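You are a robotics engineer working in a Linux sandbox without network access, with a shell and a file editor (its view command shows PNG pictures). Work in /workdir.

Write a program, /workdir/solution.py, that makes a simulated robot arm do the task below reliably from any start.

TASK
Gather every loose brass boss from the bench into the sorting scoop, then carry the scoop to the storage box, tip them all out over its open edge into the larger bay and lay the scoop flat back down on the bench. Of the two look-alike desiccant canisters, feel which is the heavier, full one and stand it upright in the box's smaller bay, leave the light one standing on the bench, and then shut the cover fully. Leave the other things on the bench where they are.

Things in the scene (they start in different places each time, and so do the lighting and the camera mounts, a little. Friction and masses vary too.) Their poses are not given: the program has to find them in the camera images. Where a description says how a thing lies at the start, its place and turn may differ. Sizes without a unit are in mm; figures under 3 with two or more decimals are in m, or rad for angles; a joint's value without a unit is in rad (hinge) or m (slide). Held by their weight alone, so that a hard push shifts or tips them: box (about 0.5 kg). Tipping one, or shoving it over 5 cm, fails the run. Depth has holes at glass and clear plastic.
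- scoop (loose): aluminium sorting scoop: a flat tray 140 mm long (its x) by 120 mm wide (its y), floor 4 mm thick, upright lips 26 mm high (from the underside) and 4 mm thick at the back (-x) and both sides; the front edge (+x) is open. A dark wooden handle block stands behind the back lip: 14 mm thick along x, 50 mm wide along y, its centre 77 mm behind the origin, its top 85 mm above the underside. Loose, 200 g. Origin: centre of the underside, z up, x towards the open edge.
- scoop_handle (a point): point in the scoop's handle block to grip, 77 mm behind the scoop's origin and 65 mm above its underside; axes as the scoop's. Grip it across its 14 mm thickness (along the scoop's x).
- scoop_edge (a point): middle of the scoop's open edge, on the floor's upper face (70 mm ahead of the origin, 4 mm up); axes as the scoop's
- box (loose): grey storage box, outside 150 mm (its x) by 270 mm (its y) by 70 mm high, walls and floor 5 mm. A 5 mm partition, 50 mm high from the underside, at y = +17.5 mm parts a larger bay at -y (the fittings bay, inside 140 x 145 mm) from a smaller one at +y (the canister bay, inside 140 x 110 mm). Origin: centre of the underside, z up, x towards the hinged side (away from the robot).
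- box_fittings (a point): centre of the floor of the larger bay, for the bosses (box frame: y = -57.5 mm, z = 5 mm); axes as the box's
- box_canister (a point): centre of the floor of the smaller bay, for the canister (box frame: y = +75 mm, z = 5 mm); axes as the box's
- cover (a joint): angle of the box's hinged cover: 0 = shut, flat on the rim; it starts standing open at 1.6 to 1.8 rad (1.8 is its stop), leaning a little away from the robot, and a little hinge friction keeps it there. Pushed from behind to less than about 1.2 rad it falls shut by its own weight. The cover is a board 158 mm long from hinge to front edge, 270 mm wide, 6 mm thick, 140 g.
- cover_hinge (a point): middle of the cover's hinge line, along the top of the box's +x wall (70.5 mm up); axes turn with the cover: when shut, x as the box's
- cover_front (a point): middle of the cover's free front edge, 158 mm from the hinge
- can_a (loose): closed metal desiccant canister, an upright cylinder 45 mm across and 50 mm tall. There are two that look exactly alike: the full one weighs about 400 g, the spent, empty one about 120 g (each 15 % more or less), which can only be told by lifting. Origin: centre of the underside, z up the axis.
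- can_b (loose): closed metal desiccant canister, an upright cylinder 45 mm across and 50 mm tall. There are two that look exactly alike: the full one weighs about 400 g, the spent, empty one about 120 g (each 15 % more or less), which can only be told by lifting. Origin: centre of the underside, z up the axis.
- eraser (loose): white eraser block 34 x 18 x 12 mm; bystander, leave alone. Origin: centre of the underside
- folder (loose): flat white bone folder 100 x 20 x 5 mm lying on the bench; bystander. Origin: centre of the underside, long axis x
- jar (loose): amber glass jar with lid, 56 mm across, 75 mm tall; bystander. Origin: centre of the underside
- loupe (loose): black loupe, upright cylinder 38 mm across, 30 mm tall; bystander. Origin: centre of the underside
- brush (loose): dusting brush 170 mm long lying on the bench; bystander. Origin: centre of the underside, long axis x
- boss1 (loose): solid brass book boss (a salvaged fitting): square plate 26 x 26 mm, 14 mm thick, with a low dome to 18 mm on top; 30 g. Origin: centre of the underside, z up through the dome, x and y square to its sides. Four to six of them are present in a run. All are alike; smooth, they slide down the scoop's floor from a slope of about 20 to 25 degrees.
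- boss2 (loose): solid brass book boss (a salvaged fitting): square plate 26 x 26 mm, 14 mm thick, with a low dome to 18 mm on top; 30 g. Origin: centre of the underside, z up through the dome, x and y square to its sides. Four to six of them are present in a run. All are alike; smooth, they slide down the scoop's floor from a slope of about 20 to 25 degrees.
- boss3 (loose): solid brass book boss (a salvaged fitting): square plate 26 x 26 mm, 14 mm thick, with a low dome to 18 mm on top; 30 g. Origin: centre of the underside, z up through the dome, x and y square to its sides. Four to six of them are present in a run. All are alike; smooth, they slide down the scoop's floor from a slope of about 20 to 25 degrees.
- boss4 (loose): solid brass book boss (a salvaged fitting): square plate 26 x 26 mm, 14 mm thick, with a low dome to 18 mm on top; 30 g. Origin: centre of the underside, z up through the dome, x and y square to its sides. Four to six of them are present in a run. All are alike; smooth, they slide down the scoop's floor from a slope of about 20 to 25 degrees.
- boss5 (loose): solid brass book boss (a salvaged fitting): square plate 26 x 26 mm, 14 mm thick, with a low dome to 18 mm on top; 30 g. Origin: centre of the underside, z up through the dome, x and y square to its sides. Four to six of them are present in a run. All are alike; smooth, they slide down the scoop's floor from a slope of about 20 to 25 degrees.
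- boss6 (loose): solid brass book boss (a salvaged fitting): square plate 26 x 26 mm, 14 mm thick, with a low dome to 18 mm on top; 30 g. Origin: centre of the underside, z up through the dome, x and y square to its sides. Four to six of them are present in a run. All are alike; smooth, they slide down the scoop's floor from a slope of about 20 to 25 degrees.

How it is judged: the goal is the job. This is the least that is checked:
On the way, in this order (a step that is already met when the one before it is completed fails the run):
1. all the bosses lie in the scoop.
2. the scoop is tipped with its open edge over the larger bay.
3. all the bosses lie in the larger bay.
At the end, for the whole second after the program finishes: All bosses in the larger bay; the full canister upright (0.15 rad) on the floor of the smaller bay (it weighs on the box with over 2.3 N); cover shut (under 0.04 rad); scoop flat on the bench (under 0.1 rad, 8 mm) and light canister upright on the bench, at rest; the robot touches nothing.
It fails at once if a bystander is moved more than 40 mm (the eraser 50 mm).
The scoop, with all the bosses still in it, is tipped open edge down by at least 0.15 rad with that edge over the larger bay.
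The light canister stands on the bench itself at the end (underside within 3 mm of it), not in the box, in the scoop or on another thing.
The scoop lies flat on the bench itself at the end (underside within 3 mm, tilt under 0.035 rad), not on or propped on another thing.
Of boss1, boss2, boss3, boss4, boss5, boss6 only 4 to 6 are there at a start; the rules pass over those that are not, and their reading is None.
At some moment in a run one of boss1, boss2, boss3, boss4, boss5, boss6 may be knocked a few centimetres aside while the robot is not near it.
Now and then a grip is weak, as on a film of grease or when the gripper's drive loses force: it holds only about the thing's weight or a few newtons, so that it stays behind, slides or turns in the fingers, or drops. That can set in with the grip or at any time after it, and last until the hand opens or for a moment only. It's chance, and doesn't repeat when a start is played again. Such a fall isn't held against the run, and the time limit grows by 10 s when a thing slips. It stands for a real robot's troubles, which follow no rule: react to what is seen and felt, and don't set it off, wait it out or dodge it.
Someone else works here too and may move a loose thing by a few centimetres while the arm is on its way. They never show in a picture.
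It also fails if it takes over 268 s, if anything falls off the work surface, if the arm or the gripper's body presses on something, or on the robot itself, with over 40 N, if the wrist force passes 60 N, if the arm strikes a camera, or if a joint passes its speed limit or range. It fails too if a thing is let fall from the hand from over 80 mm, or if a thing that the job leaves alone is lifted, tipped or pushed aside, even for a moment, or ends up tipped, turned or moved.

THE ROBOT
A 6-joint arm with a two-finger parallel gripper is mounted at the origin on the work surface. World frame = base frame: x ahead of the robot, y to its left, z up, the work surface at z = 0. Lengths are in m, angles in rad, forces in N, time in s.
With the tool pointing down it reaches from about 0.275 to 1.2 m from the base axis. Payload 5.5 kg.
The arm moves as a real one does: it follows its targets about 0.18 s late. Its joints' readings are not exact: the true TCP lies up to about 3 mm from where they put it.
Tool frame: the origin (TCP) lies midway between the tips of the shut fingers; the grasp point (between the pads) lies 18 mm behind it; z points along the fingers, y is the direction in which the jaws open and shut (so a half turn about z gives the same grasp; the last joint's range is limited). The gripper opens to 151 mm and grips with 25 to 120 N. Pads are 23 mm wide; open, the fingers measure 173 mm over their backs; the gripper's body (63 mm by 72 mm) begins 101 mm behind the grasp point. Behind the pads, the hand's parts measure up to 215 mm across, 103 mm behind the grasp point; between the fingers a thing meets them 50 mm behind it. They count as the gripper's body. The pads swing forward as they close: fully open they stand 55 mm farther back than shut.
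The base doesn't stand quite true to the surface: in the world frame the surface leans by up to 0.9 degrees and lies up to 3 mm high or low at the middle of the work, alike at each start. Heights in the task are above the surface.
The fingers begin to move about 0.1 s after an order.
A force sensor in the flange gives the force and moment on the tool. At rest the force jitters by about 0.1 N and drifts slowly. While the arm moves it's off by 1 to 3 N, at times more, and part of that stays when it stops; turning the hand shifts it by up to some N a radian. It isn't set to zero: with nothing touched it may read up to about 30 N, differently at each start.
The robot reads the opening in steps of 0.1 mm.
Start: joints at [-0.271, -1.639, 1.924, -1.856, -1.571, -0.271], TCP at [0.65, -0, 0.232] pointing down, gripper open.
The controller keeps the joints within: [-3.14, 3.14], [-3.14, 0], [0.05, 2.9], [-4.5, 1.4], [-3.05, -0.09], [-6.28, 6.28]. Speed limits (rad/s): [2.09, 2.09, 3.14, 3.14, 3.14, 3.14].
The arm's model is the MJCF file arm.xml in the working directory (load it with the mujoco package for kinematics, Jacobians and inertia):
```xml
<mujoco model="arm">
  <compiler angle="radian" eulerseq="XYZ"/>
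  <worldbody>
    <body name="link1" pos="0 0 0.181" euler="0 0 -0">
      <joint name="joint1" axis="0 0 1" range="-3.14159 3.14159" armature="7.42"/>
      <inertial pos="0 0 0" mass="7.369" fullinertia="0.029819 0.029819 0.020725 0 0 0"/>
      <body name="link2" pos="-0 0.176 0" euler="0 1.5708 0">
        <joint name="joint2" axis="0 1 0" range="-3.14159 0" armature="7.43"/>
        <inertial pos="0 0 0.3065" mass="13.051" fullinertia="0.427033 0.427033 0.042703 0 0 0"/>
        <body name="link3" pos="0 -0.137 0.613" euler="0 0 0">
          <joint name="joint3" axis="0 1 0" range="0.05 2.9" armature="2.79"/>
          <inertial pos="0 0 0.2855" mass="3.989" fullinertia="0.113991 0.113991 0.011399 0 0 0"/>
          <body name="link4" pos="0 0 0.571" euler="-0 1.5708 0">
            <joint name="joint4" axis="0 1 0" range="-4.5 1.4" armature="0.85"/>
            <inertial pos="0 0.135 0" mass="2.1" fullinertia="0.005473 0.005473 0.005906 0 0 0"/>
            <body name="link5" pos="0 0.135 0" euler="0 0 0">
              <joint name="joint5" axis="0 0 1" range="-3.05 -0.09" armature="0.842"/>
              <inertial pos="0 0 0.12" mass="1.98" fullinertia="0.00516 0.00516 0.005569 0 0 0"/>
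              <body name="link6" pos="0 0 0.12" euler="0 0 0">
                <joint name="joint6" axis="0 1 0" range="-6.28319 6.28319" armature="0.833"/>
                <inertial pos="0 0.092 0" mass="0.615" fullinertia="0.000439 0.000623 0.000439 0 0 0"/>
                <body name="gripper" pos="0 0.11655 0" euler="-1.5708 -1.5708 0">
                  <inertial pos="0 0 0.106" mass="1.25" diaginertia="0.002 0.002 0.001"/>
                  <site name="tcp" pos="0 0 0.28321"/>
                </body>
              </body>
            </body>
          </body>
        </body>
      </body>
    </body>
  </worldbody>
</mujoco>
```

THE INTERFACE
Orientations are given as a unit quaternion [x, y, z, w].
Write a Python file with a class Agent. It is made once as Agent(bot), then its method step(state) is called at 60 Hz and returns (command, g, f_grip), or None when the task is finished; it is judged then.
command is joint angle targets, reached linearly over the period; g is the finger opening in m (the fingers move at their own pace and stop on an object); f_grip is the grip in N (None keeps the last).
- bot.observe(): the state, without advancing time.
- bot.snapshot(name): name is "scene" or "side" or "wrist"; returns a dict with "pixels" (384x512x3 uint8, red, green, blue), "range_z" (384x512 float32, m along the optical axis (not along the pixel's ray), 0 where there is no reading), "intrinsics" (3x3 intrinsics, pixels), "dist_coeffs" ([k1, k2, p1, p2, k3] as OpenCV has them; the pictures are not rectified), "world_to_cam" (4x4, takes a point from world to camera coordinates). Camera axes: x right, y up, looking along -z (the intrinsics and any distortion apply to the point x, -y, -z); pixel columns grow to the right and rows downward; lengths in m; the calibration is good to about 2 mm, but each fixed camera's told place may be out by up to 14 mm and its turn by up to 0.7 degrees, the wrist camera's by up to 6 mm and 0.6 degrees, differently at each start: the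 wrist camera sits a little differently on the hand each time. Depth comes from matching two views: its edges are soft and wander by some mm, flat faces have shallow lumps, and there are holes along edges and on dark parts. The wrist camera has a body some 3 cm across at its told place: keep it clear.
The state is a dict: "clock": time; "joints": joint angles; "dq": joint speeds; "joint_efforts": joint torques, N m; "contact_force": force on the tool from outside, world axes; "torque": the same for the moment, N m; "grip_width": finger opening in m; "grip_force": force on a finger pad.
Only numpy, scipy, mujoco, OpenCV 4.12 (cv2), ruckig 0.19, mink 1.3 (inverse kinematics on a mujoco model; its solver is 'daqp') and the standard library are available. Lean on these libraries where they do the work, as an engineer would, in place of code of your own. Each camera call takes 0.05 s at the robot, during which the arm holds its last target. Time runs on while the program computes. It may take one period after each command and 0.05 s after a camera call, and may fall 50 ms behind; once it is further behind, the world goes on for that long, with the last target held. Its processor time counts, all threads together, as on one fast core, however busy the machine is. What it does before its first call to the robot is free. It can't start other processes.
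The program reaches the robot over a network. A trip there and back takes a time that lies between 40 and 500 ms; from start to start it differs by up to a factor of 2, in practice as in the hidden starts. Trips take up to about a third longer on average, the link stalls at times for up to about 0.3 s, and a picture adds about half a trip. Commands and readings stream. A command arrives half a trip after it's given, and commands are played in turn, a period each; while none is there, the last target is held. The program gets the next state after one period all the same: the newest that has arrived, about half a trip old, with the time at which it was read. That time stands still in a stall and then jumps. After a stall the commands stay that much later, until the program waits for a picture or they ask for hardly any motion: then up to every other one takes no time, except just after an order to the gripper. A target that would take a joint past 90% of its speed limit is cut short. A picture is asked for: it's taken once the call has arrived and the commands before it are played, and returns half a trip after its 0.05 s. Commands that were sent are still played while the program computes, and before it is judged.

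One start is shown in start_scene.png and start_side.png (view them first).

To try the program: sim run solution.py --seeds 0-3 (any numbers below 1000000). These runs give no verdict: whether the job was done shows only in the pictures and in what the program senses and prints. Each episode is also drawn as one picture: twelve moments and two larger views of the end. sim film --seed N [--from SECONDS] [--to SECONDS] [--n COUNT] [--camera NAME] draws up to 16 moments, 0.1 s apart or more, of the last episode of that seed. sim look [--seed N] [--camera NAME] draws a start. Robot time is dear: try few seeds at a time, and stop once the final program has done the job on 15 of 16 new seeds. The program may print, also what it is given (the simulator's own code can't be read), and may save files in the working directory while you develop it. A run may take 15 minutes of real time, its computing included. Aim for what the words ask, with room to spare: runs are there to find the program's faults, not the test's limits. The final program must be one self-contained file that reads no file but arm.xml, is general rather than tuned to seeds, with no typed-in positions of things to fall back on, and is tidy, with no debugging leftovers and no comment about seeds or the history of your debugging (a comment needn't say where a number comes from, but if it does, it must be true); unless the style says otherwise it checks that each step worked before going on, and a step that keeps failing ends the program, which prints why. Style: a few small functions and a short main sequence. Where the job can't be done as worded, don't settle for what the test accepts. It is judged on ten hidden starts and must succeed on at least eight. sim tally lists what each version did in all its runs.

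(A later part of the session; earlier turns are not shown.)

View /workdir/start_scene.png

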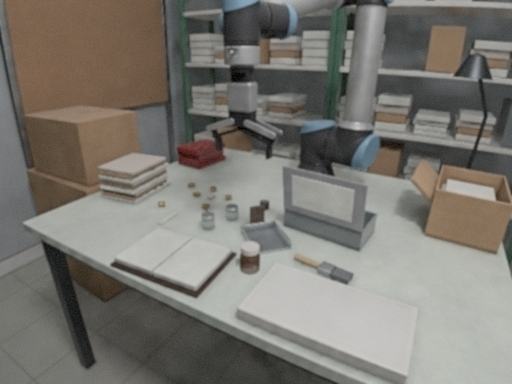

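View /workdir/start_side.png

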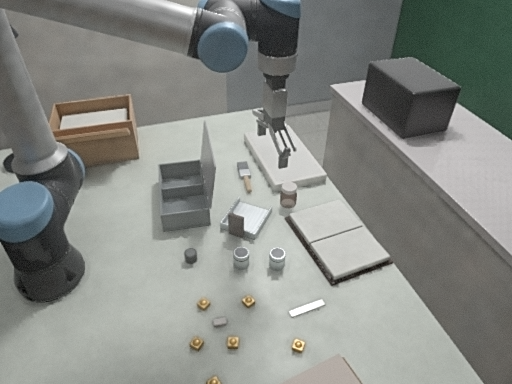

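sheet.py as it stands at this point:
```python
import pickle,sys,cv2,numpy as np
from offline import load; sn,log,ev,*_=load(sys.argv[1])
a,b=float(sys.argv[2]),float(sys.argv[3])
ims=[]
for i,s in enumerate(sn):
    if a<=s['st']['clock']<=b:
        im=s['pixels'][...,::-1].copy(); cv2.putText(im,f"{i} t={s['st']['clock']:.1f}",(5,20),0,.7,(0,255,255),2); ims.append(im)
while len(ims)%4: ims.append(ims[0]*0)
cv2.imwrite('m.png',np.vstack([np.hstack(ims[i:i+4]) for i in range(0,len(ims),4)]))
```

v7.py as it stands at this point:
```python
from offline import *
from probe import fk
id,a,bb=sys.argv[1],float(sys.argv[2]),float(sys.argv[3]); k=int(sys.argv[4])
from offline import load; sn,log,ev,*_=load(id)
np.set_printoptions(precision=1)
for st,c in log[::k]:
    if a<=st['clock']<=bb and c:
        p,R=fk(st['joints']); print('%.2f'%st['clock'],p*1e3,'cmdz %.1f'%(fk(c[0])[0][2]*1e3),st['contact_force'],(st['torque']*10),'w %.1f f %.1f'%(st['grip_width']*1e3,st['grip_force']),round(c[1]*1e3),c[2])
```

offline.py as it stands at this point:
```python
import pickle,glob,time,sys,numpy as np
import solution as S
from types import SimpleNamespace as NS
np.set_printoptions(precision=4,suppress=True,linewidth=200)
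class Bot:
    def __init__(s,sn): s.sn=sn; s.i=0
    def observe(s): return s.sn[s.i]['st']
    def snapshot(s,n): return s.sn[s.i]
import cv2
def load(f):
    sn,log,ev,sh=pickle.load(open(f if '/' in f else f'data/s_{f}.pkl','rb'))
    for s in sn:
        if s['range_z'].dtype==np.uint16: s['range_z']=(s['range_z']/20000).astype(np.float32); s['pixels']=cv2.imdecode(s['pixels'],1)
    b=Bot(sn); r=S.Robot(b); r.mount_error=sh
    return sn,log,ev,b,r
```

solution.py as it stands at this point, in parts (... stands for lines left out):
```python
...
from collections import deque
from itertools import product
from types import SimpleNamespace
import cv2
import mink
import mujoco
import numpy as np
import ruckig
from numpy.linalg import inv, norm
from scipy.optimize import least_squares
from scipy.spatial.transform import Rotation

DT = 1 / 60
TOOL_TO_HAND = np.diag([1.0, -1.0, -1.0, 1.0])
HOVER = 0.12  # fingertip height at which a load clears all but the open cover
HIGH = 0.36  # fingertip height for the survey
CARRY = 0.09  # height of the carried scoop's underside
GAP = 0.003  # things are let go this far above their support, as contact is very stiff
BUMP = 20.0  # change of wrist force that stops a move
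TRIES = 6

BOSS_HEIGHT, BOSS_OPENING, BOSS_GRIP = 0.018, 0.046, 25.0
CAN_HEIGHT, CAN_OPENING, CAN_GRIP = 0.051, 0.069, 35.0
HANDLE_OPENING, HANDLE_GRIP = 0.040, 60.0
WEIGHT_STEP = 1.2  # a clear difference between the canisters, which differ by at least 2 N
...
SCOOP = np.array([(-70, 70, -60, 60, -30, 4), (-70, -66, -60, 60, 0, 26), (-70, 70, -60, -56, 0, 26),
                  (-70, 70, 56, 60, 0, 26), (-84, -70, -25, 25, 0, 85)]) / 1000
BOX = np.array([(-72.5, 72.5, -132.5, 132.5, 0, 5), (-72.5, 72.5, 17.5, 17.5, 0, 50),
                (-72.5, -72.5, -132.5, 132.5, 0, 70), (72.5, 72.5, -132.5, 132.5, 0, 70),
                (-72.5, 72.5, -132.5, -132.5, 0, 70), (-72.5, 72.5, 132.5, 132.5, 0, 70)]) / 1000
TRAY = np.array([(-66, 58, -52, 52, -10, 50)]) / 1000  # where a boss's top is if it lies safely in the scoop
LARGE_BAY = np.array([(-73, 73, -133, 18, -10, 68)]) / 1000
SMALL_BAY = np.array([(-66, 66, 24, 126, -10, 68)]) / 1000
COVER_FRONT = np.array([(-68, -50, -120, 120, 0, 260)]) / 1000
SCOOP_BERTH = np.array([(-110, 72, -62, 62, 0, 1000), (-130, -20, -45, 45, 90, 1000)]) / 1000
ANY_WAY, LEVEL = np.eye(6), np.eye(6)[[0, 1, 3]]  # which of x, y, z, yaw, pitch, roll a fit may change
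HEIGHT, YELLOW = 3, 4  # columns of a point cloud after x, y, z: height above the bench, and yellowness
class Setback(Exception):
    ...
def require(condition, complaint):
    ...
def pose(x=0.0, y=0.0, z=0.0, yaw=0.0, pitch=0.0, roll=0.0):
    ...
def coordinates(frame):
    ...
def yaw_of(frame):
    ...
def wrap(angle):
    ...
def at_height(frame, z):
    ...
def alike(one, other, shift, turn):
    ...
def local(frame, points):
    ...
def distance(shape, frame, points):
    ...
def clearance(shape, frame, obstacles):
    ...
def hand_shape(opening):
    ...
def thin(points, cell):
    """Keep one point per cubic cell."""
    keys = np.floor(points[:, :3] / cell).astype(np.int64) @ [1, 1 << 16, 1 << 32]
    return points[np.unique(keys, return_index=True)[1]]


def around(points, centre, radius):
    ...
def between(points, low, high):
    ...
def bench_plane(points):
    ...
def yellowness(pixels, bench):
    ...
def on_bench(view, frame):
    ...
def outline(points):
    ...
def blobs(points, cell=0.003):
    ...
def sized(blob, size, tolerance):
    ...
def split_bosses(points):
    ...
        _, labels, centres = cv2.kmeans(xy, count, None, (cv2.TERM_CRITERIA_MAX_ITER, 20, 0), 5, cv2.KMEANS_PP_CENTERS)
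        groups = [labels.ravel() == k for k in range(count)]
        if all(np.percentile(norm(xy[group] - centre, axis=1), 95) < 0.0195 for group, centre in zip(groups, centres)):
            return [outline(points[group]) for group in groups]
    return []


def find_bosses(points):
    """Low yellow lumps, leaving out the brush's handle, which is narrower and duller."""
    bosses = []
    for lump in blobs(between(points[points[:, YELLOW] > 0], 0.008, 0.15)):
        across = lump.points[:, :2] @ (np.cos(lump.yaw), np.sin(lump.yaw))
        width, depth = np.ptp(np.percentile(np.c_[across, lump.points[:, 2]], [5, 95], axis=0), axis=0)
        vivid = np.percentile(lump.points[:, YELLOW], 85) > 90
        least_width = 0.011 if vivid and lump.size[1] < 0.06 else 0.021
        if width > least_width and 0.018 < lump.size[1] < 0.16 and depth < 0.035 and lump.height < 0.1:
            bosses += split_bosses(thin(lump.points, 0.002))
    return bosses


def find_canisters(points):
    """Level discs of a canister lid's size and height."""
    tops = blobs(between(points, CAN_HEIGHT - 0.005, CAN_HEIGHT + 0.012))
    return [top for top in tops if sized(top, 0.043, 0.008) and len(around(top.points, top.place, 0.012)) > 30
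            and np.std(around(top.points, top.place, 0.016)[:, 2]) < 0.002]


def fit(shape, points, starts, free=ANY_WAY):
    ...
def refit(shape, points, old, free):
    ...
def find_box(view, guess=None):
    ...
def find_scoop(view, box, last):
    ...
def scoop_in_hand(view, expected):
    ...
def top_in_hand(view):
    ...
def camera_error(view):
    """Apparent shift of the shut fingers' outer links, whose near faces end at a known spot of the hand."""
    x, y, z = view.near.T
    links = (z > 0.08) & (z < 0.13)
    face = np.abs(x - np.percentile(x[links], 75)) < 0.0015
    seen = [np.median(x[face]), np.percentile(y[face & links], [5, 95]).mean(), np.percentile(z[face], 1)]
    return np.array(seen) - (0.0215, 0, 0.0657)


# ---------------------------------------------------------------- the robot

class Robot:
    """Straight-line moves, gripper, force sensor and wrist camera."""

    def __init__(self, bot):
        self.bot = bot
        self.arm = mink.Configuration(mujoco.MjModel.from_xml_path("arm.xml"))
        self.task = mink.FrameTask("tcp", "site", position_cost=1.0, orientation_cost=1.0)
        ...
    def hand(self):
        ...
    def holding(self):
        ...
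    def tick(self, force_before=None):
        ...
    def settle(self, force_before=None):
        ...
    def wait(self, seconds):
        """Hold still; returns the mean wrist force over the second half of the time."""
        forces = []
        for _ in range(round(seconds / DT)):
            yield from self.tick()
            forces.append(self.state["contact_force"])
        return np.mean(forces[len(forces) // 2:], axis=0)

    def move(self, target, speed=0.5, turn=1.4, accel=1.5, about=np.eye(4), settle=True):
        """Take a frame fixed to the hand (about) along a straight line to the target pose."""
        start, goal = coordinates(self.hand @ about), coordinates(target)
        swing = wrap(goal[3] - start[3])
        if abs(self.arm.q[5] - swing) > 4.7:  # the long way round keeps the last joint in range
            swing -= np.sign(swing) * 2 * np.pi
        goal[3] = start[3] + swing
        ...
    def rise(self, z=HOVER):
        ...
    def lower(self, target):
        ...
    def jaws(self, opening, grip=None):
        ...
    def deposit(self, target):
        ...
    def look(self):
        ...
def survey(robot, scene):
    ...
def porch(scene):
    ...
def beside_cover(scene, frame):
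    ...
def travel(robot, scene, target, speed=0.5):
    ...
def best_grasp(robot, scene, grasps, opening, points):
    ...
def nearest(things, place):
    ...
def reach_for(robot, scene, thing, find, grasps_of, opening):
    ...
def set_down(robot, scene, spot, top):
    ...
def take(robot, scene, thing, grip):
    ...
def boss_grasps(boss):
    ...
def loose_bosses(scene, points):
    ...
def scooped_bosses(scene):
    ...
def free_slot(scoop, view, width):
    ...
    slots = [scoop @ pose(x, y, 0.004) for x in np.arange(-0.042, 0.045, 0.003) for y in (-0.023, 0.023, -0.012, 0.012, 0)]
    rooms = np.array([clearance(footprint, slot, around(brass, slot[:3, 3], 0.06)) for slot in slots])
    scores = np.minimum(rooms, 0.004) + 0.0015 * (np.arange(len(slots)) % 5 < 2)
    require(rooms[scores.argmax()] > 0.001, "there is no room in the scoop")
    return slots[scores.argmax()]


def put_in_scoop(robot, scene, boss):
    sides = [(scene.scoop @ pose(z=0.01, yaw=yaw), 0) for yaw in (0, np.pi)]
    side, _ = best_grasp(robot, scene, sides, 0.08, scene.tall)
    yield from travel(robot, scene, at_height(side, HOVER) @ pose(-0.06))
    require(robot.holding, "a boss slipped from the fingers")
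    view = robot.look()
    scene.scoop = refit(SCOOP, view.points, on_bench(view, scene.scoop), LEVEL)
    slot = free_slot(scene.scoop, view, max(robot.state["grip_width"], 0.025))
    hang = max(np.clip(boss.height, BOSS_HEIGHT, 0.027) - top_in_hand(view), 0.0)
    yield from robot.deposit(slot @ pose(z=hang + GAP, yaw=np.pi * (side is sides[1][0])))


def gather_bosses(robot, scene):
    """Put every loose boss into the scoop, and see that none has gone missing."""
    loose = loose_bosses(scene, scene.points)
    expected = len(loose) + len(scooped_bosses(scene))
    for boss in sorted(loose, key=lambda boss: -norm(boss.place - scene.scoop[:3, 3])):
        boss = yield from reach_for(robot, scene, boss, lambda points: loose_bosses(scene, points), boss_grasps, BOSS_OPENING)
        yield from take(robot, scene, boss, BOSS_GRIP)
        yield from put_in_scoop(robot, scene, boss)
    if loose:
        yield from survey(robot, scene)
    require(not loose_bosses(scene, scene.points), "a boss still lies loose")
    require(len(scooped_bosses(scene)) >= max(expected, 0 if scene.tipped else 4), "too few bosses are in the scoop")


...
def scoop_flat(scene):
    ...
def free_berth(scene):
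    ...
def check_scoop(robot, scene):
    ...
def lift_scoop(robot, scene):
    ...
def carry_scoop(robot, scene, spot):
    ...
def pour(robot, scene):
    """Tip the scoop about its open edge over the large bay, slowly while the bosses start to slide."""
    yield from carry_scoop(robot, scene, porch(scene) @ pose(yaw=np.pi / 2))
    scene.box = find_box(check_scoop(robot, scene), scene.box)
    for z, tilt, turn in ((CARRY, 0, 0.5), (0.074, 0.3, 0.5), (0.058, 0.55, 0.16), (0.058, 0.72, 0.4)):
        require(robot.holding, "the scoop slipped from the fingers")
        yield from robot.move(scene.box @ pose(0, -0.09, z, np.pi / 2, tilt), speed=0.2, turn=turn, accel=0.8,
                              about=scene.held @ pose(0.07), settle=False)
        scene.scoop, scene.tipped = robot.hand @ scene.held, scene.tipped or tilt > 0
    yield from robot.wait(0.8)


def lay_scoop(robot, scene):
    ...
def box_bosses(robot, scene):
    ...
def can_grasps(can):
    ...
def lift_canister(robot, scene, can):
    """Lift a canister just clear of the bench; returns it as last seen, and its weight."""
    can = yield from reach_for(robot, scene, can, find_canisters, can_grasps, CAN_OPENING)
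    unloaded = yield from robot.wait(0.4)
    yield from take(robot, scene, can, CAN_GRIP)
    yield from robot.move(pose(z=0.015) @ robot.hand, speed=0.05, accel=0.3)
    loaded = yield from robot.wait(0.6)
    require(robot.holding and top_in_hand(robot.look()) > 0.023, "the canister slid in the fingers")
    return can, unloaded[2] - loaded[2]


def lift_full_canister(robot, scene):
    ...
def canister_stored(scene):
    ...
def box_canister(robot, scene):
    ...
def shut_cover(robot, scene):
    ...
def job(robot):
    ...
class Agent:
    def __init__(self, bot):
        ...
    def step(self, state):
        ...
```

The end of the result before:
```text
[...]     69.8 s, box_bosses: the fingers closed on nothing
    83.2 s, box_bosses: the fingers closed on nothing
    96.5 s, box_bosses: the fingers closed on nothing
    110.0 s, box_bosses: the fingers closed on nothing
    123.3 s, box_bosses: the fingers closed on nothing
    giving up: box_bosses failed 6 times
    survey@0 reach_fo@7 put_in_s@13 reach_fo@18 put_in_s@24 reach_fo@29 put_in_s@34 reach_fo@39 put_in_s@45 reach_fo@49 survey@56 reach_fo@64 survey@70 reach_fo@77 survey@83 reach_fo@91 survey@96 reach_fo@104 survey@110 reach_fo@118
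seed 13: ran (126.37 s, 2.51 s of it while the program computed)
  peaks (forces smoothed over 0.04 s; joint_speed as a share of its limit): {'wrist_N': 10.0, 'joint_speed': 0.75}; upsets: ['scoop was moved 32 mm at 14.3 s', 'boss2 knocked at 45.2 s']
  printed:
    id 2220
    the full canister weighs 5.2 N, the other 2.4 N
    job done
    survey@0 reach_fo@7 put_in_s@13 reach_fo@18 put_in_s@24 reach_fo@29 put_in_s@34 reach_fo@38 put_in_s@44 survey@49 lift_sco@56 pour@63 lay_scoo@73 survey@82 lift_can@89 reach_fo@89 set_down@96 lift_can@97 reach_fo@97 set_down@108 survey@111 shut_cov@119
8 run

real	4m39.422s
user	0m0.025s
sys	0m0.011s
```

```bash
cd /workdir; python sheet.py 3765 49 70; cp m.png m1.png; python v7.py 3765 55 57 6; python v7.py 1252 88.5 93 8; cat > v14.py <<'E'
from offline import *
ims=[]
for f in sorted(glob.glob('data/s_*')):
  sn,log,ev,b,r=load(f); print(f)
  T=np.array([st['clock'] for st,c in log]); 
  for k,(t,n,i) in enumerate(ev):
    if n=='lift_canister':
      j=[m for m in range(i,len(sn)) if sn[m]['st']['grip_force']>1][0]; b.i=j; v=r.look()
      a=[m for m in range(1,len(log)-1) if t<T[m]<sn[j]['st']['clock'] and log[m][1][1]==0 and log[m-1][1][1]>0][-1]; e=np.searchsorted(T,sn[j]['st']['clock'])-1
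      F=lambda a:np.mean([st['contact_force'][2] for st,c in log[a-12:a]]); J=lambda a:np.mean([st['joint_efforts'] for st,c in log[a-12:a]],0)
      x,y,z=v.near.T; top=z[(abs(x)<.007)&(abs(y)<.005)&(z<.045)]
      print('  %.1f'%t,'top',np.percentile(top,[20,80]) if len(top) else None,len(top),'w %.2f'%(F(a)-F(e)),sn[j]['st']['grip_width'],round(sn[j]['st']['grip_force']),(J(e)-J(a))[1:4])
      if len(top)==0 or np.percentile(top,80)<.026: ims.append(sn[j]['pixels'][...,::-1])
cv2.imwrite('m.png',np.hstack(ims))
E
python v14.py
```

View /workdir/m1.png

View /workdir/m.png

```text
55.07 [ 537.9 -191.6   59.5] cmdz 47.6 [ 3.1 11.3 -2.4] [-4.8  2.4  4.4] w 46.0 f 0.0 46 25.0
55.17 [ 538.1 -191.8   57.3] cmdz 36.7 [ 3.2 11.4 -1.7] [-4.7  2.4  4.3] w 46.0 f 0.0 46 25.0
55.27 [ 538.2 -191.8   50.3] cmdz 33.6 [ 3.9 10.9 -1.9] [-4.7  2.4  4.4] w 46.0 f 0.0 46 25.0
55.37 [ 537.9 -191.7   41.8] cmdz 32.5 [ 3.5 11.6 -2.7] [-4.8  2.7  4.4] w 46.0 f 0.0 46 25.0
55.47 [ 537.7 -191.5   36.6] cmdz 28.6 [ 4.  10.7 -2.6] [-4.6  2.6  4.4] w 46.0 f 0.0 46 25.0
55.56 [ 537.9 -191.6   33.8] cmdz 24.6 [ 4.  10.9 -2. ] [-4.7  2.4  4.3] w 46.0 f 0.0 46 25.0
55.66 [ 537.9 -191.7   30.4] cmdz 21.7 [ 3.5 12.  -2. ] [-5.1  2.4  4.6] w 46.0 f 0.0 46 25.0
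55.77 [ 537.9 -191.6   26.4] cmdz 21.6 [ 3.4 11.3 -2.6] [-4.9  2.5  4.5] w 46.0 f 0.0 46 25.0
55.87 [ 537.8 -191.6   23.5] cmdz 21.6 [ 3.5 11.4 -2.9] [-4.8  2.4  4.4] w 46.0 f 0.0 46 25.0
55.97 [ 537.8 -191.6   22.3] cmdz 21.6 [ 3.5 11.4 -2.5] [-4.9  2.5  4.5] w 46.0 f 0.0 46 25.0
56.06 [ 537.9 -191.6   21.9] cmdz 21.6 [ 3.5 11.7 -2.2] [-5.1  2.4  4.5] w 46.0 f 0.0 0 25.0
56.17 [ 537.9 -191.6   21.7] cmdz 21.6 [ 3.8 12.1 -2.2] [-5.1  2.5  4.5] w 46.0 f 0.0 0 25.0
56.27 [ 537.9 -191.6   21.6] cmdz 21.6 [ 3.6 11.8 -2.1] [-5.   2.5  4.6] w 35.7 f 0.0 0 25.0
56.37 [ 537.9 -191.6   21.6] cmdz 21.6 [ 3.7 11.7 -2.3] [-5.   2.5  4.6] w 19.7 f 0.0 0 25.0
56.46 [ 537.9 -191.6   21.6] cmdz 21.6 [ 3.6 11.8 -2.1] [-5.1  2.5  4.6] w 5.0 f 0.0 0 25.0
56.57 [ 537.9 -191.6   21.6] cmdz 23.6 [ 3.7 11.7 -2.1] [-5.1  2.5  4.6] w 0.0 f 0.0 0 25.0
56.66 [ 537.9 -191.6   21.7] cmdz 36.8 [ 3.7 11.8 -2.5] [-5.1  2.5  4.6] w 0.0 f 0.0 0 25.0
56.77 [ 537.7 -191.5   24.1] cmdz 64.9 [ 3.4 11.3 -2.9] [-5.   2.2  4.4] w -0.0 f 0.0 0 25.0
56.86 [ 537.5 -191.4   33.2] cmdz 107.4 [ 3.9 11.1 -4. ] [-4.9  2.9  4.5] w -0.0 f 0.0 0 25.0
56.97 [ 537.7 -191.5   56.9] cmdz 157.0 [ 4.5 12.2 -4.7] [-4.8  2.8  4.6] w -0.0 f 0.0 0 25.0
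88.62 [ 572.5 -164.2   49.5] cmdz 30.2 [-2.3 -7.6 -3.1] [ 0.1  0.2 -0.5] w 69.0 f 0.0 69 25.0
88.75 [ 572.1 -164.    36.3] cmdz 27.2 [-1.9 -7.9 -3.9] [ 0.1  0.3 -0.6] w 69.0 f 0.0 69 25.0
88.88 [ 572.2 -164.    30.9] cmdz 21.8 [-2.6 -7.3 -2.9] [ 0.1  0.2 -0.6] w 69.0 f 0.0 69 25.0
89.02 [ 572.3 -164.1   26.1] cmdz 18.2 [-3.  -7.6 -2.9] [ 0.1  0.2 -0.6] w 69.0 f 0.0 69 25.0
89.15 [ 572.2 -164.    21.3] cmdz 18.2 [-2.6 -7.  -3.1] [ 0.1  0.3 -0.6] w 69.0 f 0.0 69 25.0
89.28 [ 572.2 -164.    19. ] cmdz 18.2 [-2.8 -7.8 -2.9] [ 0.1  0.2 -0.6] w 69.0 f 0.0 69 25.0
89.42 [ 572.2 -164.    18.4] cmdz 18.2 [-2.6 -7.4 -2.7] [ 0.1  0.1 -0.6] w 69.0 f 0.0 69 25.0
89.55 [ 572.2 -164.    18.2] cmdz 18.2 [-2.6 -7.3 -2.4] [ 0.   0.2 -0.6] w 69.0 f 0.0 69 25.0
89.68 [ 572.2 -164.    18.2] cmdz 18.2 [-2.7 -7.5 -2.5] [ 0.   0.2 -0.6] w 69.0 f 0.0 69 25.0
89.82 [ 572.2 -164.    18.2] cmdz 18.2 [-2.8 -7.3 -2.5] [ 0.1  0.2 -0.6] w 69.0 f 0.0 0 35.0
89.95 [ 572.3 -164.    18.2] cmdz 18.2 [-2.4 -7.4 -2.7] [ 0.   0.1 -0.6] w 66.4 f 0.0 0 35.0
90.08 [ 572.2 -164.    18.2] cmdz 18.2 [-2.5 -7.1 -2.8] [ 0.1  0.2 -0.6] w 45.4 f 0.0 0 35.0
90.22 [ 572.6 -164.2   18.5] cmdz 18.2 [-2.7 -7.1  1.4] [ 2.  -0.3 -0.6] w 43.5 f 36.6 0 35.0
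90.35 [ 572.6 -164.2   18.5] cmdz 19.8 [-2.6 -7.1  1.3] [ 2.  -0.4 -0.6] w 43.5 f 36.6 0 35.0
90.48 [ 572.3 -164.    18.7] cmdz 25.9 [-2.7 -7.4 -7.3] [-0.1  0.2 -0.6] w 43.5 f 36.3 0 35.0
90.62 [ 571.8 -163.8   21.4] cmdz 31.8 [-2.5 -7.5 -8.3] [ 0.   0.1 -0.6] w 43.5 f 36.3 0 35.0
90.75 [ 571.9 -163.8   26.8] cmdz 33.2 [-2.7 -7.3 -7. ] [ 0.   0.1 -0.6] w 43.5 f 36.3 0 35.0
90.88 [ 572.1 -163.9   31. ] cmdz 33.2 [-2.5 -7.7 -6.9] [ 0.   0.1 -0.6] w 43.5 f 36.3 0 35.0
91.02 [ 572.  -163.9   32.4] cmdz 33.2 [-2.5 -7.1 -7.3] [ 0.   0.1 -0.5] w 43.5 f 36.3 0 35.0
91.15 [ 572.  -163.8   32.8] cmdz 33.2 [-2.6 -7.3 -7. ] [-0.   0.1 -0.6] w 43.5 f 36.3 0 35.0
91.28 [ 571.9 -163.8   32.9] cmdz 33.2 [-2.6 -7.2 -6.9] [ 0.1  0.1 -0.6] w 43.5 f 36.3 0 35.0
91.42 [ 571.9 -163.8   32.9] cmdz 33.2 [-2.6 -7.2 -6.9] [-0.1  0.1 -0.6] w 43.5 f 36.3 0 35.0
91.55 [ 572.  -163.9   33. ] cmdz 33.2 [-2.5 -7.2 -6.1] [ 0.   0.1 -0.5] w 42.8 f 36.2 0 35.0
91.95 [ 572.1 -163.9   33. ] cmdz 33.8 [-2.4 -7.  -5.6] [-0.2  0.4 -0.5] w 42.6 f 36.1 0 35.0
92.08 [ 572.  -163.9   33.2] cmdz 36.9 [-2.1 -7.3 -6.7] [-0.6 -0.8 -0.5] w 42.6 f 36.2 0 35.0
92.22 [ 571.9 -163.7   35. ] cmdz 36.9 [-2.7 -6.7 -6.2] [ 0.  -0.3 -0.6] w 42.5 f 36.2 0 35.0
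92.35 [ 571.8 -163.6   36.3] cmdz 36.9 [-2.6 -7.7 -6. ] [ 0.2 -0.3 -0.6] w 42.4 f 36.2 0 35.0
92.48 [ 571.8 -163.6   36.6] cmdz 36.9 [-2.7 -7.6 -6.2] [ 0.2 -0.3 -0.6] w 42.4 f 36.2 53 25.0
92.62 [ 571.8 -163.6   36.7] cmdz 36.9 [-2.6 -7.1 -3.1] [ 0.5  0.4 -0.5] w 50.1 f 0.0 53 25.0
92.75 [ 572.  -163.7   36.9] cmdz 41.7 [-2.6 -7.4 -3.6] [ 0.5  0.4 -0.5] w 53.4 f 0.0 53 25.0
92.88 [ 571.8 -163.6   38. ] cmdz 69.2 [-2.1 -7.7 -4.4] [ 0.4  0.4 -0.6] w 53.4 f 0.0 53 25.0
data/s_1252.pkl
  84.1 top [0.0154 0.0166] 210 w 3.47 0.042636 36 [-0.3889 -2.4069 -0.3264]
  100.2 top [0.0301 0.0312] 233 w 3.59 0.043452 36 [-1.1086 -3.0627 -0.4535]
  109.1 top [0.0301 0.0311] 236 w 1.82 0.043452 36 [ 0.3174 -1.6106 -0.1536]
  117.5 top [0.0301 0.0311] 236 w 4.18 0.043452 36 [-1.1069 -3.0753 -0.4264]
data/s_2220.pkl
  88.6 top [0.0295 0.0305] 229 w 2.43 0.043452 36 [ 0.1453 -1.6174 -0.1643]
  97.4 top [0.0294 0.0303] 234 w 5.25 0.043452 36 [-1.5895 -3.3659 -0.5317]
data/s_2886.pkl
  102.0 top [0.0298 0.0307] 228 w 1.10 0.043452 36 [ 0.5376 -1.6337 -0.1232]
  111.2 top [0.0299 0.0307] 228 w 4.96 0.04335 36 [-1.8282 -3.3454 -0.5145]
data/s_36.pkl
  119.1 top [0.0299 0.031 ] 227 w 2.42 0.043452 36 [ 0.3524 -1.6401 -0.1472]
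  128.4 top [0.0299 0.0308] 232 w 4.80 0.043452 36 [-1.8027 -3.1456 -0.496 ]
data/s_3765.pkl
data/s_3883.pkl
  96.2 top [0.015  0.0161] 208 w 2.07 0.043859999999999996 16 [ 0.3079 -1.4934 -0.0166]
  112.2 top [0.0153 0.0163] 216 w 2.79 0.042738 36 [-0.4892 -2.4559 -0.267 ]
  128.5 top [0.0296 0.0306] 240 w 3.69 0.043452 36 [-0.8749 -2.9277 -0.3969]
  137.4 top [0.0298 0.0308] 241 w 1.45 0.043452 36 [ 0.1204 -1.5592 -0.1546]
  145.8 top [0.0294 0.0305] 242 w 4.24 0.043452 36 [-0.8731 -2.9274 -0.4028]
data/s_484.pkl
  96.5 top [0.0296 0.0307] 229 w 2.24 0.043452 36 [ 0.1467 -1.5407 -0.153 ]
  105.5 top [0.0294 0.0304] 231 w 3.40 0.04335 36 [-1.0061 -2.7696 -0.3874]
  114.0 top [0.0297 0.0306] 233 w 1.75 0.043452 36 [ 0.1408 -1.5637 -0.1409]
  130.5 top [0.0295 0.0305] 229 w 1.56 0.043452 36 [ 0.1422 -1.5473 -0.1492]
  139.5 top [0.0294 0.0304] 231 w 3.62 0.043452 36 [-1.0221 -2.786  -0.4016]
data/s_5978.pkl
  98.3 top [0.0296 0.0306] 226 w 5.14 0.04335 36 [-1.4207 -3.4495 -0.5184]
  107.4 top [0.0301 0.0311] 227 w 2.08 0.043452 36 [ 0.1911 -1.4994 -0.1431]
  116.3 top [0.0154 0.0164] 204 w 2.99 0.042636 36 [-0.2337 -2.1657 -0.213 ]
  131.7 top [0.0296 0.0307] 224 w 4.63 0.043452 36 [-1.4169 -3.4502 -0.5117]
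```

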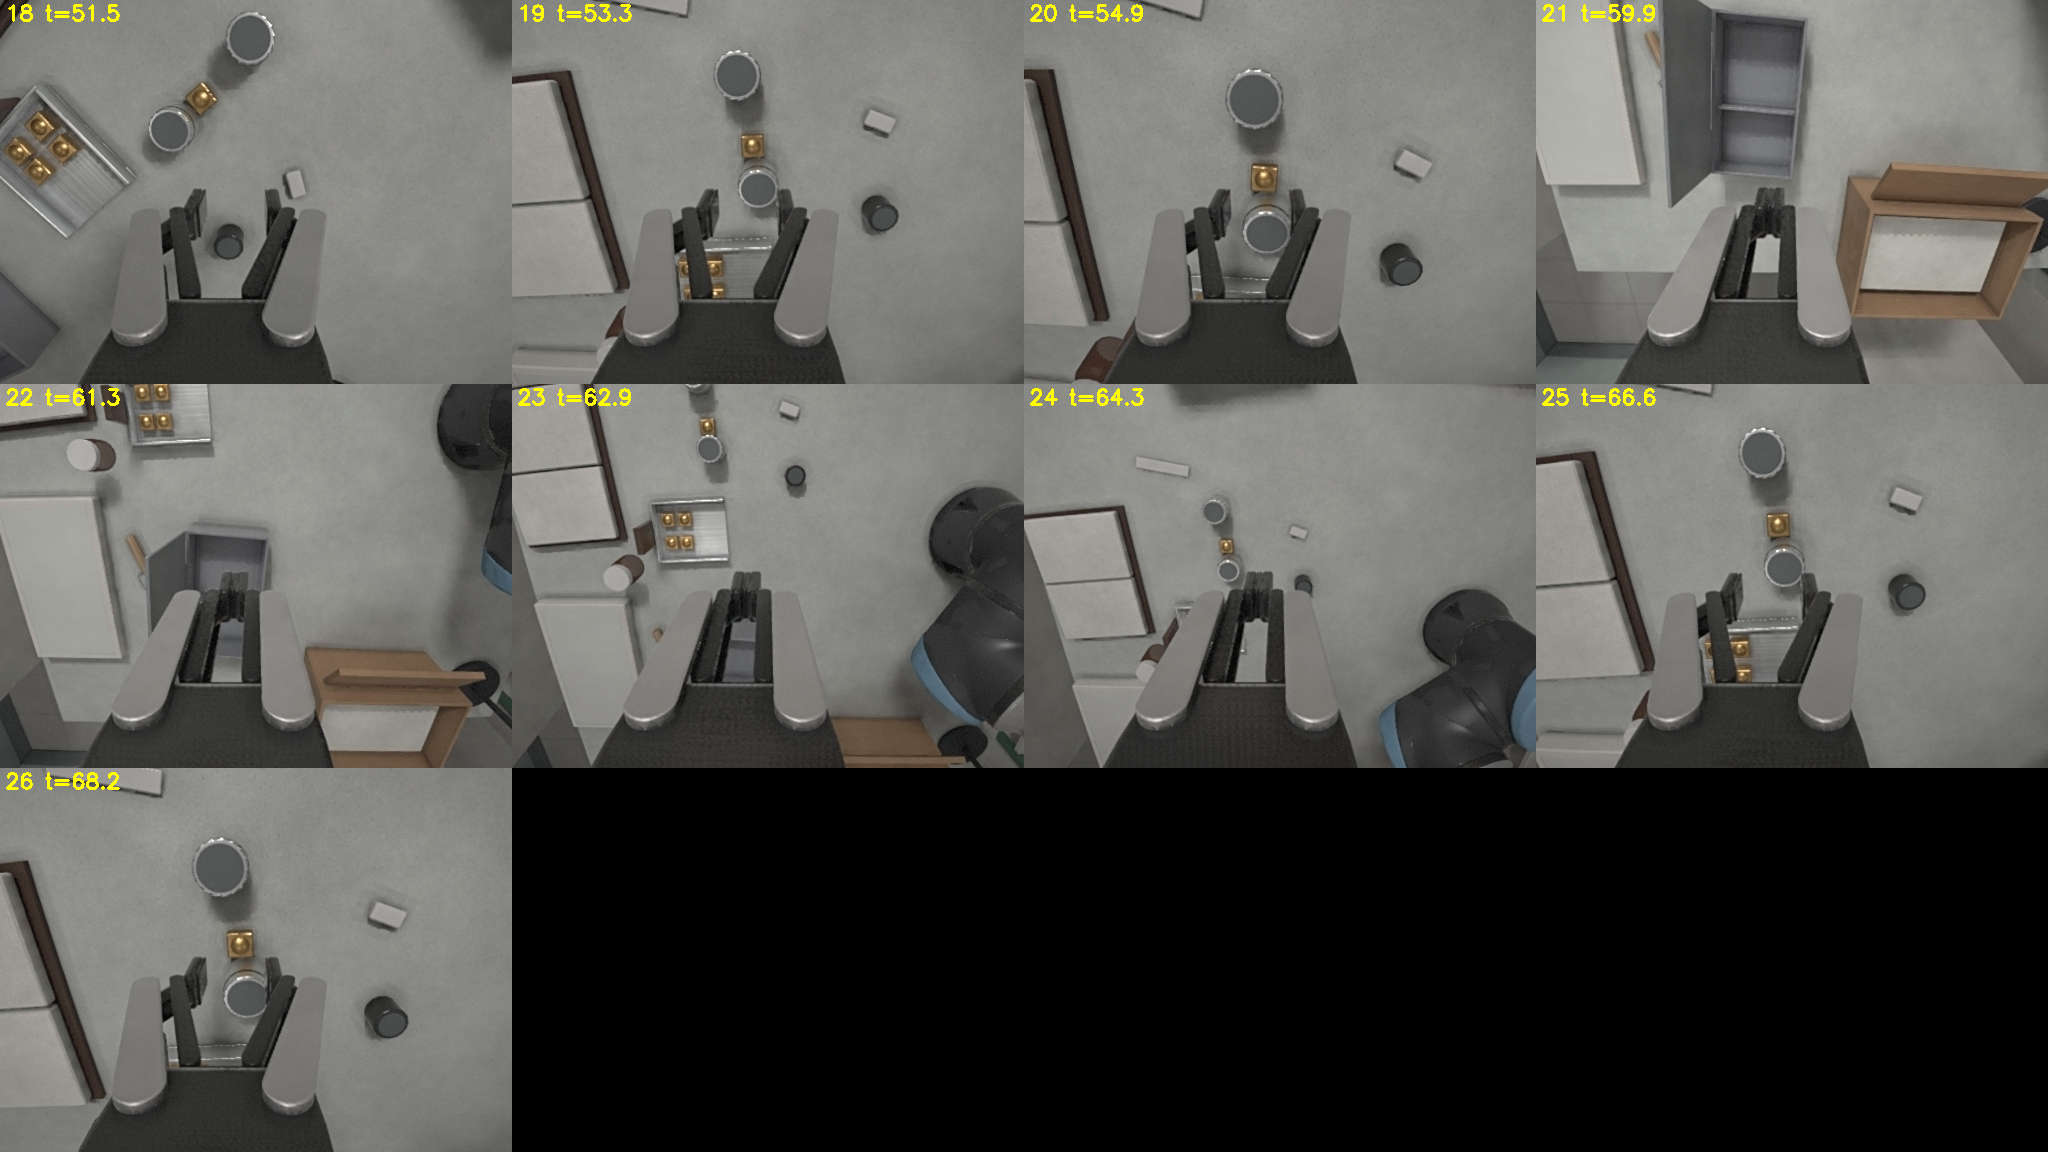

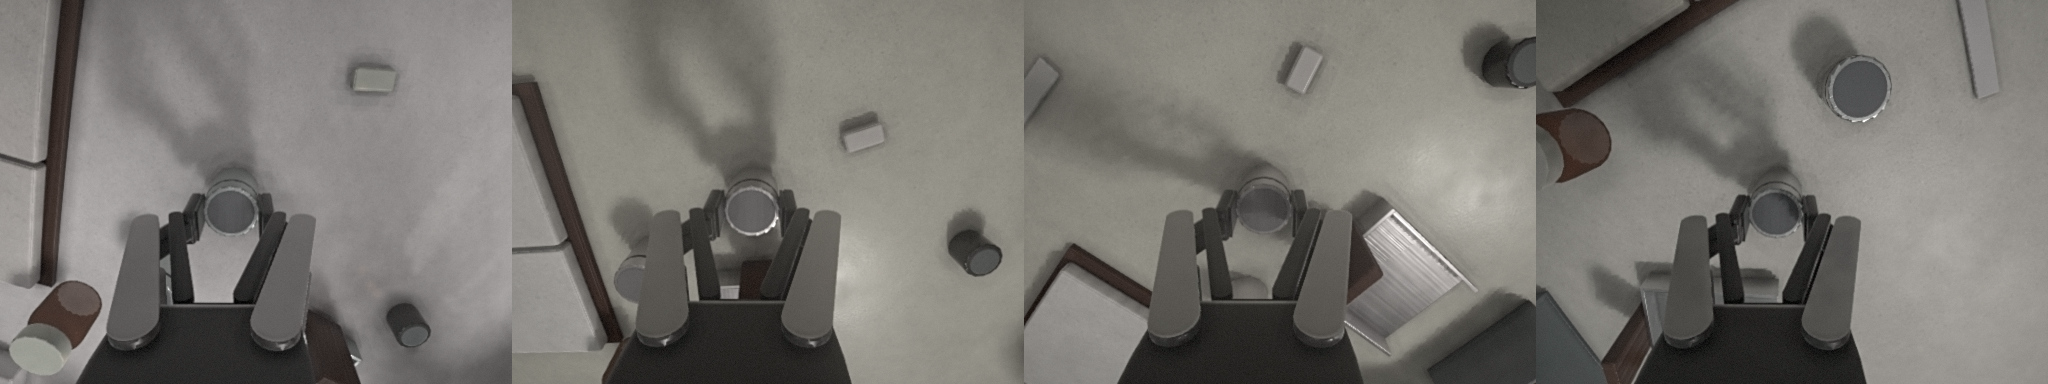

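```bash
cd /workdir; python - <<'E'
s=open('solution.py').read()
a=s.index("def find_bosses"); b=s.index("def find_canisters")
s=s[:a]+'''def find_bosses(points):
    """Low yellow lumps, leaving out reflections on taller things and the brush's narrower, duller handle."""
    bosses = []
    for lump in blobs(between(points[points[:, YELLOW] > 0], 0.008, 0.15)):
        low, middle, high = np.percentile(lump.points[:, HEIGHT], [25, 50, 75])
        lump = outline(thin(between(lump.points, 0, middle + 0.008), (0.002, 0.002, 1)))
        width = np.ptp(np.percentile(lump.points[:, :2] @ (np.cos(lump.yaw), np.sin(lump.yaw)), [5, 95]))
        vivid = np.percentile(lump.points[:, YELLOW], 85) > 90
        least_width = 0.011 if vivid and lump.size[1] < 0.06 else 0.0215
        if width > least_width and 0.018 < lump.size[1] < 0.16 and high - low < 0.02 and middle < 0.095:
            bosses += split_bosses(lump.points)
    return bosses


'''+s[b:]
s=s.replace("Keep one point per cubic cell.","Keep one point per cell.")
s=s.replace("    keys = np.floor(points[:, :3] / cell)","    keys = np.floor((points[:, :3] + 0.1) / cell)")
s=s.replace('''        """Hold still; returns the mean wrist force over the second half of the time."""
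        forces = []
        for _ in range(round(seconds / DT)):
            yield from self.tick()
            forces.append(self.state["contact_force"])
        return np.mean(forces[len(forces) // 2:], axis=0)
''','''        for _ in range(round(seconds / DT)):
            yield from self.tick()

    def weigh(self):
        """Weight borne by the first wrist joint, whose torque is steadier than the force sensor."""
        yield from self.wait(0.25)
        torques = []
        for _ in range(15):
            yield from self.tick()
            torques.append(self.state["joint_efforts"][3])
        return -np.mean(torques) / WRIST_LEVER
''')
s=s.replace("unloaded = yield from robot.wait(0.4)","unloaded = yield from robot.weigh()").replace("loaded = yield from robot.wait(0.6)","loaded = yield from robot.weigh()").replace("unloaded[2] - loaded[2]","loaded - unloaded")
s=s.replace("HOVER = 0.12 ","WRIST_LEVER = 0.12  # from the axis of joint 4 to the tool's axis when it points down\nHOVER = 0.12 ")
s=s.replace("scene.box @ pose(0, -0.09, z,","scene.box @ pose(0.002, -0.09, z,")
s=s.replace("Straight-line moves, gripper, force sensor and wrist camera.","Guarded straight-line moves, gripper and wrist camera.")
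open('solution.py','w').write(s)
E
cat > v15.py <<'E'
from offline import *
for f in sorted(glob.glob('data/s_*')):
  sn,log,ev,b,r=load(f); o=[]; sc=NS(box=None,scoop=None,tipped=False)
  for t,n,i in ev:
    if n=='survey':
      vs=[]; i+=sc.box is None
      for b.i in range(i,i+4): vs.append(r.look())
      sc.plane=vs[2].plane; sc.points=S.around(np.vstack([v.points for v in vs]),np.array([.5,0]),.62)
      sc.box=S.find_box(sc,sc.box); sc.scoop=S.find_scoop(sc,sc.box,sc.scoop); L=S.loose_bosses(sc,sc.points)
      o.append('%d+%d/%d'%(len(L),len(S.scooped_bosses(sc)),len(S.find_canisters(sc.points)))+(' h%.0f-%.0f'%(min(x.height for x in L)*1e3,max(x.height for x in L)*1e3) if L else ''))
    if n=='pour':
      sc.tipped=True; F=np.array([st['contact_force'] for st,c in log if t+1.5<st['clock']<[e[0] for e in ev if e[0]>t][0]]); o.append('F%.1f'%np.abs(F-np.median(F,0)).max())
  print(f,o)
E
python v15.py; python - <<'E'
from offline import *
sn,log,ev,b,r=load('3765')
for b.i in (18,19,20,25,26): print([(x.place,x.size,round(x.height,4)) for x in S.find_bosses(S.around(r.look().points,np.array([.538,-.19]),.06))])
E
cat > inj.py <<'E'

_B=Agent
PLAN={1252:('pour',1.3),2220:('pour',7.0),2886:('carrycan',1.6),3872:('lay_scoop',2.5),4055:('carrycan',2.6),2140:('put_in_scoop',1.6),3765:None,484:('pour',4.0)}
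_lfc=lift_full_canister
def lift_full_canister(robot,scene):
    yield from _lfc(robot,scene); _EV.append((robot.state['clock'],'carrycan',len(_SN)))
class Agent(_B):
    def step(s,st):
        c=super().step(st); plan=PLAN.get(int(abs(_LOG[0][0]['contact_force'][0])*1000))
        if c and plan:
            t=[e[0] for e in _EV if e[1]==plan[0]]
            if t and plan[1]<st['clock']-t[0]<plan[1]+.45:
                if not s.n: s.n=st['grip_width']+.012; print('inject drop',plan,st['clock'])
                return c[0],s.n,c[2]
        return c
E
python mkdev.py inj.py; time sim run dev.py --seeds 1,13,10,6,0,7,12,2
```

```text
data/s_1252.pkl ['4+0/2 h18-18', '0+4/2', 'F2.9', '0+0/2', '0+0/2', '0+0/2']
data/s_2220.pkl ['4+0/2 h17-19', '0+4/2', 'F4.1', '0+0/2', '0+0/2']
data/s_2886.pkl ['5+0/2 h18-19', '0+5/2', 'F4.4', '0+0/2', '0+0/2']
data/s_36.pkl ['6+0/2 h18-18', '6+0/2 h18-19', '0+6/2', 'F2.4', '0+0/2', '0+0/2']
data/s_3765.pkl ['5+0/2 h17-19', '1+4/2 h17-17', '1+4/2 h18-18', '1+4/2 h18-18', '1+4/2 h18-18', '1+4/2 h18-18']
data/s_3883.pkl ['5+0/2 h17-18', '0+5/2', 'F2.4', '0+0/2', '0+0/2', '0+0/2', '0+0/2']
data/s_484.pkl ['5+0/2 h17-18', '0+5/2', 'F2.1', '0+0/2', '0+0/2', '0+0/2']
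data/s_5978.pkl ['5+0/2 h18-19', '0+5/2', 'F3.0', '0+0/2', '0+0/2', '0+0/2']
[(array([ 0.5366, -0.1906,  0.0166]), array([0.0259, 0.0294]), np.float64(0.018))]
[(array([ 0.5379, -0.192 ,  0.0164]), array([0.0251, 0.0297]), np.float64(0.0178))]
[(array([ 0.538 , -0.1919,  0.0158]), array([0.0253, 0.0297]), np.float64(0.0174))]
[(array([ 0.538 , -0.1916,  0.0164]), array([0.024 , 0.0295]), np.float64(0.0179))]
[(array([ 0.537 , -0.1918,  0.0158]), array([0.0256, 0.0302]), np.float64(0.0174))]
seed 1: ran (103.24 s, 3.12 s of it while the program computed)
  peaks (forces smoothed over 0.04 s; joint_speed as a share of its limit): {'wrist_N': 10.05, 'joint_speed': 0.66}; upsets: ['boss5 knocked at 41.2 s']
  printed:
    id 1252
    inject drop ('pour', 1.3) 65.275
    66.0 s, box_bosses: the scoop slipped from the fingers
    73.2 s, box_bosses: too few bosses are in the scoop
    80.3 s, box_bosses: too few bosses are in the scoop
    87.3 s, box_bosses: too few bosses are in the scoop
    94.3 s, box_bosses: too few bosses are in the scoop
    101.4 s, box_bosses: too few bosses are in the scoop
    giving up: box_bosses failed 6 times
    survey@0 reach_fo@7 put_in_s@13 reach_fo@18 put_in_s@24 reach_fo@29 put_in_s@34 reach_fo@39 put_in_s@45 survey@50 lift_sco@57 pour@64 survey@66 survey@73 survey@80 survey@87 survey@94
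seed 13: ran (151.72 s, 5.22 s of it while the program computed)
  peaks (forces smoothed over 0.04 s; joint_speed as a share of its limit): {'wrist_N': 9.99, 'joint_speed': 0.73}; upsets: ['scoop was moved 32 mm at 14.4 s', 'boss2 knocked at 45.1 s']
  printed:
    id 2220
    26.2 s, box_bosses: a boss slipped from the fingers
    inject drop ('pour', 7.0) 84.6333
    86.5 s, box_bosses: the scoop slipped from the fingers
    117.5 s, box_bosses: there is no room for the hand at the scoop's handle
    128.4 s, box_bosses: there is no room for the hand at the scoop's handle
    139.2 s, box_bosses: there is no room for the hand at the scoop's handle
    149.9 s, box_bosses: there is no room for the hand at the scoop's handle
    giving up: box_bosses failed 6 times
    survey@0 reach_fo@7 put_in_s@13 reach_fo@18 put_in_s@24 survey@26 reach_fo@33 put_in_s@39 reach_fo@44 put_in_s@49 reach_fo@53 put_in_s@59 survey@64 lift_sco@71 pour@78 survey@86 lift_sco@94 lay_scoo@101 survey@107 lift_sco@114 survey@118 lift_sco@125 survey@128 lift_sco@136 survey@139 lift_sco@147
seed 10: ran (176.31 s, 4.59 s of it while the program computed)
  peaks (forces smoothed over 0.04 s; joint_speed as a share of its limit): {'wrist_N': 12.76, 'joint_speed': 0.72}; upsets: ['boss3 knocked at 15.2 s']
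  printed:
    id 2886
    38.1 s, box_bosses: a boss slipped from the fingers
    the full canister weighs 4.3 N, the other 1.0 N
    inject drop ('carrycan', 1.6) 135.1833
    138.3 s, box_canister: the load slipped from the fingers
    145.7 s, box_canister: two upright canisters are not to be seen
    152.8 s, box_canister: two upright canisters are not to be seen
    159.9 s, box_canister: two upright canisters are not to be seen
    167.0 s, box_canister: two upright canisters are not to be seen
    174.2 s, box_canister: two upright canisters are not to be seen
    giving up: box_canister failed 6 times
    survey@0 reach_fo@7 put_in_s@14 reach_fo@19 put_in_s@24 reach_fo@29 put_in_s@36 survey@38 reach_fo@45 put_in_s@51 reach_fo@56 put_in_s@61 reach_fo@66 put_in_s@72 survey@76 lift_sco@84 pour@91 lay_scoo@101 survey@109 lift_can@117 reach_fo@117 set_down@125 lift_can@127 reach_fo@127 carrycan@134 set_down@138 survey@138 survey@146 survey@153 survey@160 survey@167
seed 6: ran (124.23 s, 2.37 s of it while the program computed)
  peaks (forces smoothed over 0.04 s; joint_speed as a share of its limit): {'wrist_N': 9.59, 'joint_speed': 0.76}; upsets: ['boss1 knocked at 17.7 s']
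  printed:
    id 3872
    inject drop ('lay_scoop', 2.5) 76.25
    78.5 s, box_bosses: the scoop slipped from the fingers
    the full canister weighs 3.2 N, the other 1.2 N
    job done
    survey@0 reach_fo@7 put_in_s@13 reach_fo@18 put_in_s@24 reach_fo@29 put_in_s@34 reach_fo@39 put_in_s@44 survey@49 lift_sco@56 pour@63 lay_scoo@74 survey@79 lift_can@86 reach_fo@86 set_down@94 lift_can@95 reach_fo@95 carrycan@102 set_down@107 survey@110 shut_cov@117
seed 0: ran (159.82 s, 3.98 s of it while the program computed)
  peaks (forces smoothed over 0.04 s; joint_speed as a share of its limit): {'wrist_N': 8.81, 'joint_speed': 0.66}; upsets: ['boss3 knocked at 45.7 s']
  printed:
    id 4055
    the full canister weighs 3.4 N, the other 1.3 N
    inject drop ('carrycan', 2.6) 121.025
    123.2 s, box_canister: the load slipped from the fingers
    130.4 s, box_canister: two upright canisters are not to be seen
    137.3 s, box_canister: two upright canisters are not to be seen
    144.2 s, box_canister: two upright canisters are not to be seen
    151.0 s, box_canister: two upright canisters are not to be seen
    157.8 s, box_canister: two upright canisters are not to be seen
    giving up: box_canister failed 6 times
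    survey@0 reach_fo@7 put_in_s@13 reach_fo@18 put_in_s@23 reach_fo@28 put_in_s@35 reach_fo@40 put_in_s@45 reach_fo@49 put_in_s@55 survey@59 lift_sco@68 pour@74 lay_scoo@82 survey@87 lift_can@95 reach_fo@95 set_down@102 lift_can@103 reach_fo@103 set_down@110 lift_can@112 reach_fo@112 carrycan@118 set_down@123 survey@123 survey@130 survey@137 survey@144 survey@151
seed 7: ran (150.0 s, 2.96 s of it while the program computed)
  peaks (forces smoothed over 0.04 s; joint_speed as a share of its limit): {'wrist_N': 10.35, 'joint_speed': 0.75}; upsets: ['boss3 knocked at 29.5 s']
  printed:
    id 2140
    inject drop ('put_in_scoop', 1.6) 15.1583
    16.2 s, box_bosses: a boss slipped from the fingers
    the full canister weighs 4.0 N, the other 1.0 N
    job done
    survey@0 reach_fo@7 put_in_s@14 survey@16 reach_fo@23 put_in_s@29 reach_fo@34 put_in_s@39 reach_fo@43 put_in_s@50 reach_fo@55 put_in_s@60 reach_fo@64 put_in_s@69 survey@74 lift_sco@81 pour@87 lay_scoo@97 survey@106 lift_can@113 reach_fo@113 set_down@120 lift_can@122 reach_fo@122 carrycan@129 set_down@133 survey@135 shut_cov@142
seed 12: ran (146.32 s, 2.85 s of it while the program computed)
  peaks (forces smoothed over 0.04 s; joint_speed as a share of its limit): {'wrist_N': 9.54, 'joint_speed': 0.75}; upsets: ['boss2 knocked at 13.6 s']
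  printed:
    id 3765
    the full canister weighs 4.3 N, the other 1.1 N
    job done
    survey@0 reach_fo@7 put_in_s@13 reach_fo@18 put_in_s@24 reach_fo@29 put_in_s@34 reach_fo@39 put_in_s@45 reach_fo@49 put_in_s@56 survey@62 lift_sco@69 pour@76 lay_scoo@85 survey@93 lift_can@100 reach_fo@100 set_down@108 lift_can@109 reach_fo@109 set_down@116 lift_can@117 reach_fo@117 carrycan@124 set_down@129 survey@131 shut_cov@139
seed 2: ran (186.82 s, 5.84 s of it while the program computed)
  peaks (forces smoothed over 0.04 s; joint_speed as a share of its limit): {'wrist_N': 23.21, 'joint_speed': 0.77}; upsets: ['boss1 was moved 19 mm at 14.9 s', 'boss6 knocked at 53.1 s']
  printed:
    id 484
    inject drop ('pour', 4.0) 79.225
    81.2 s, box_bosses: the scoop slipped from the fingers
    92.1 s, box_bosses: there is no room for the hand at the scoop's handle
    the full canister weighs 3.3 N, the other 1.2 N
    job done
    survey@0 reach_fo@7 put_in_s@14 reach_fo@19 put_in_s@24 reach_fo@29 put_in_s@36 reach_fo@40 put_in_s@46 reach_fo@50 put_in_s@56 survey@61 lift_sco@68 pour@75 survey@81 lift_sco@89 survey@92 lift_sco@100 lay_scoo@108 survey@113 lift_sco@121 pour@127 lay_scoo@135 survey@141 lift_can@148 reach_fo@148 set_down@156 lift_can@158 reach_fo@158 carrycan@165 set_down@169 survey@172 shut_cov@179
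seed 0 drawn, picture: /workdir/pics/film_39_0.png
seed 1 drawn, picture: /workdir/pics/film_39_1.png
seed 2 drawn, picture: /workdir/pics/film_39_2.png
seed 6 drawn, picture: /workdir/pics/film_39_6.png
seed 7 drawn, picture: /workdir/pics/film_39_7.png
seed 10 drawn, picture: /workdir/pics/film_39_10.png
seed 12 drawn, picture: /workdir/pics/film_39_12.png
seed 13 drawn, picture: /workdir/pics/film_39_13.png
8 run

real	6m5.773s
user	0m0.027s
sys	0m0.005s
```

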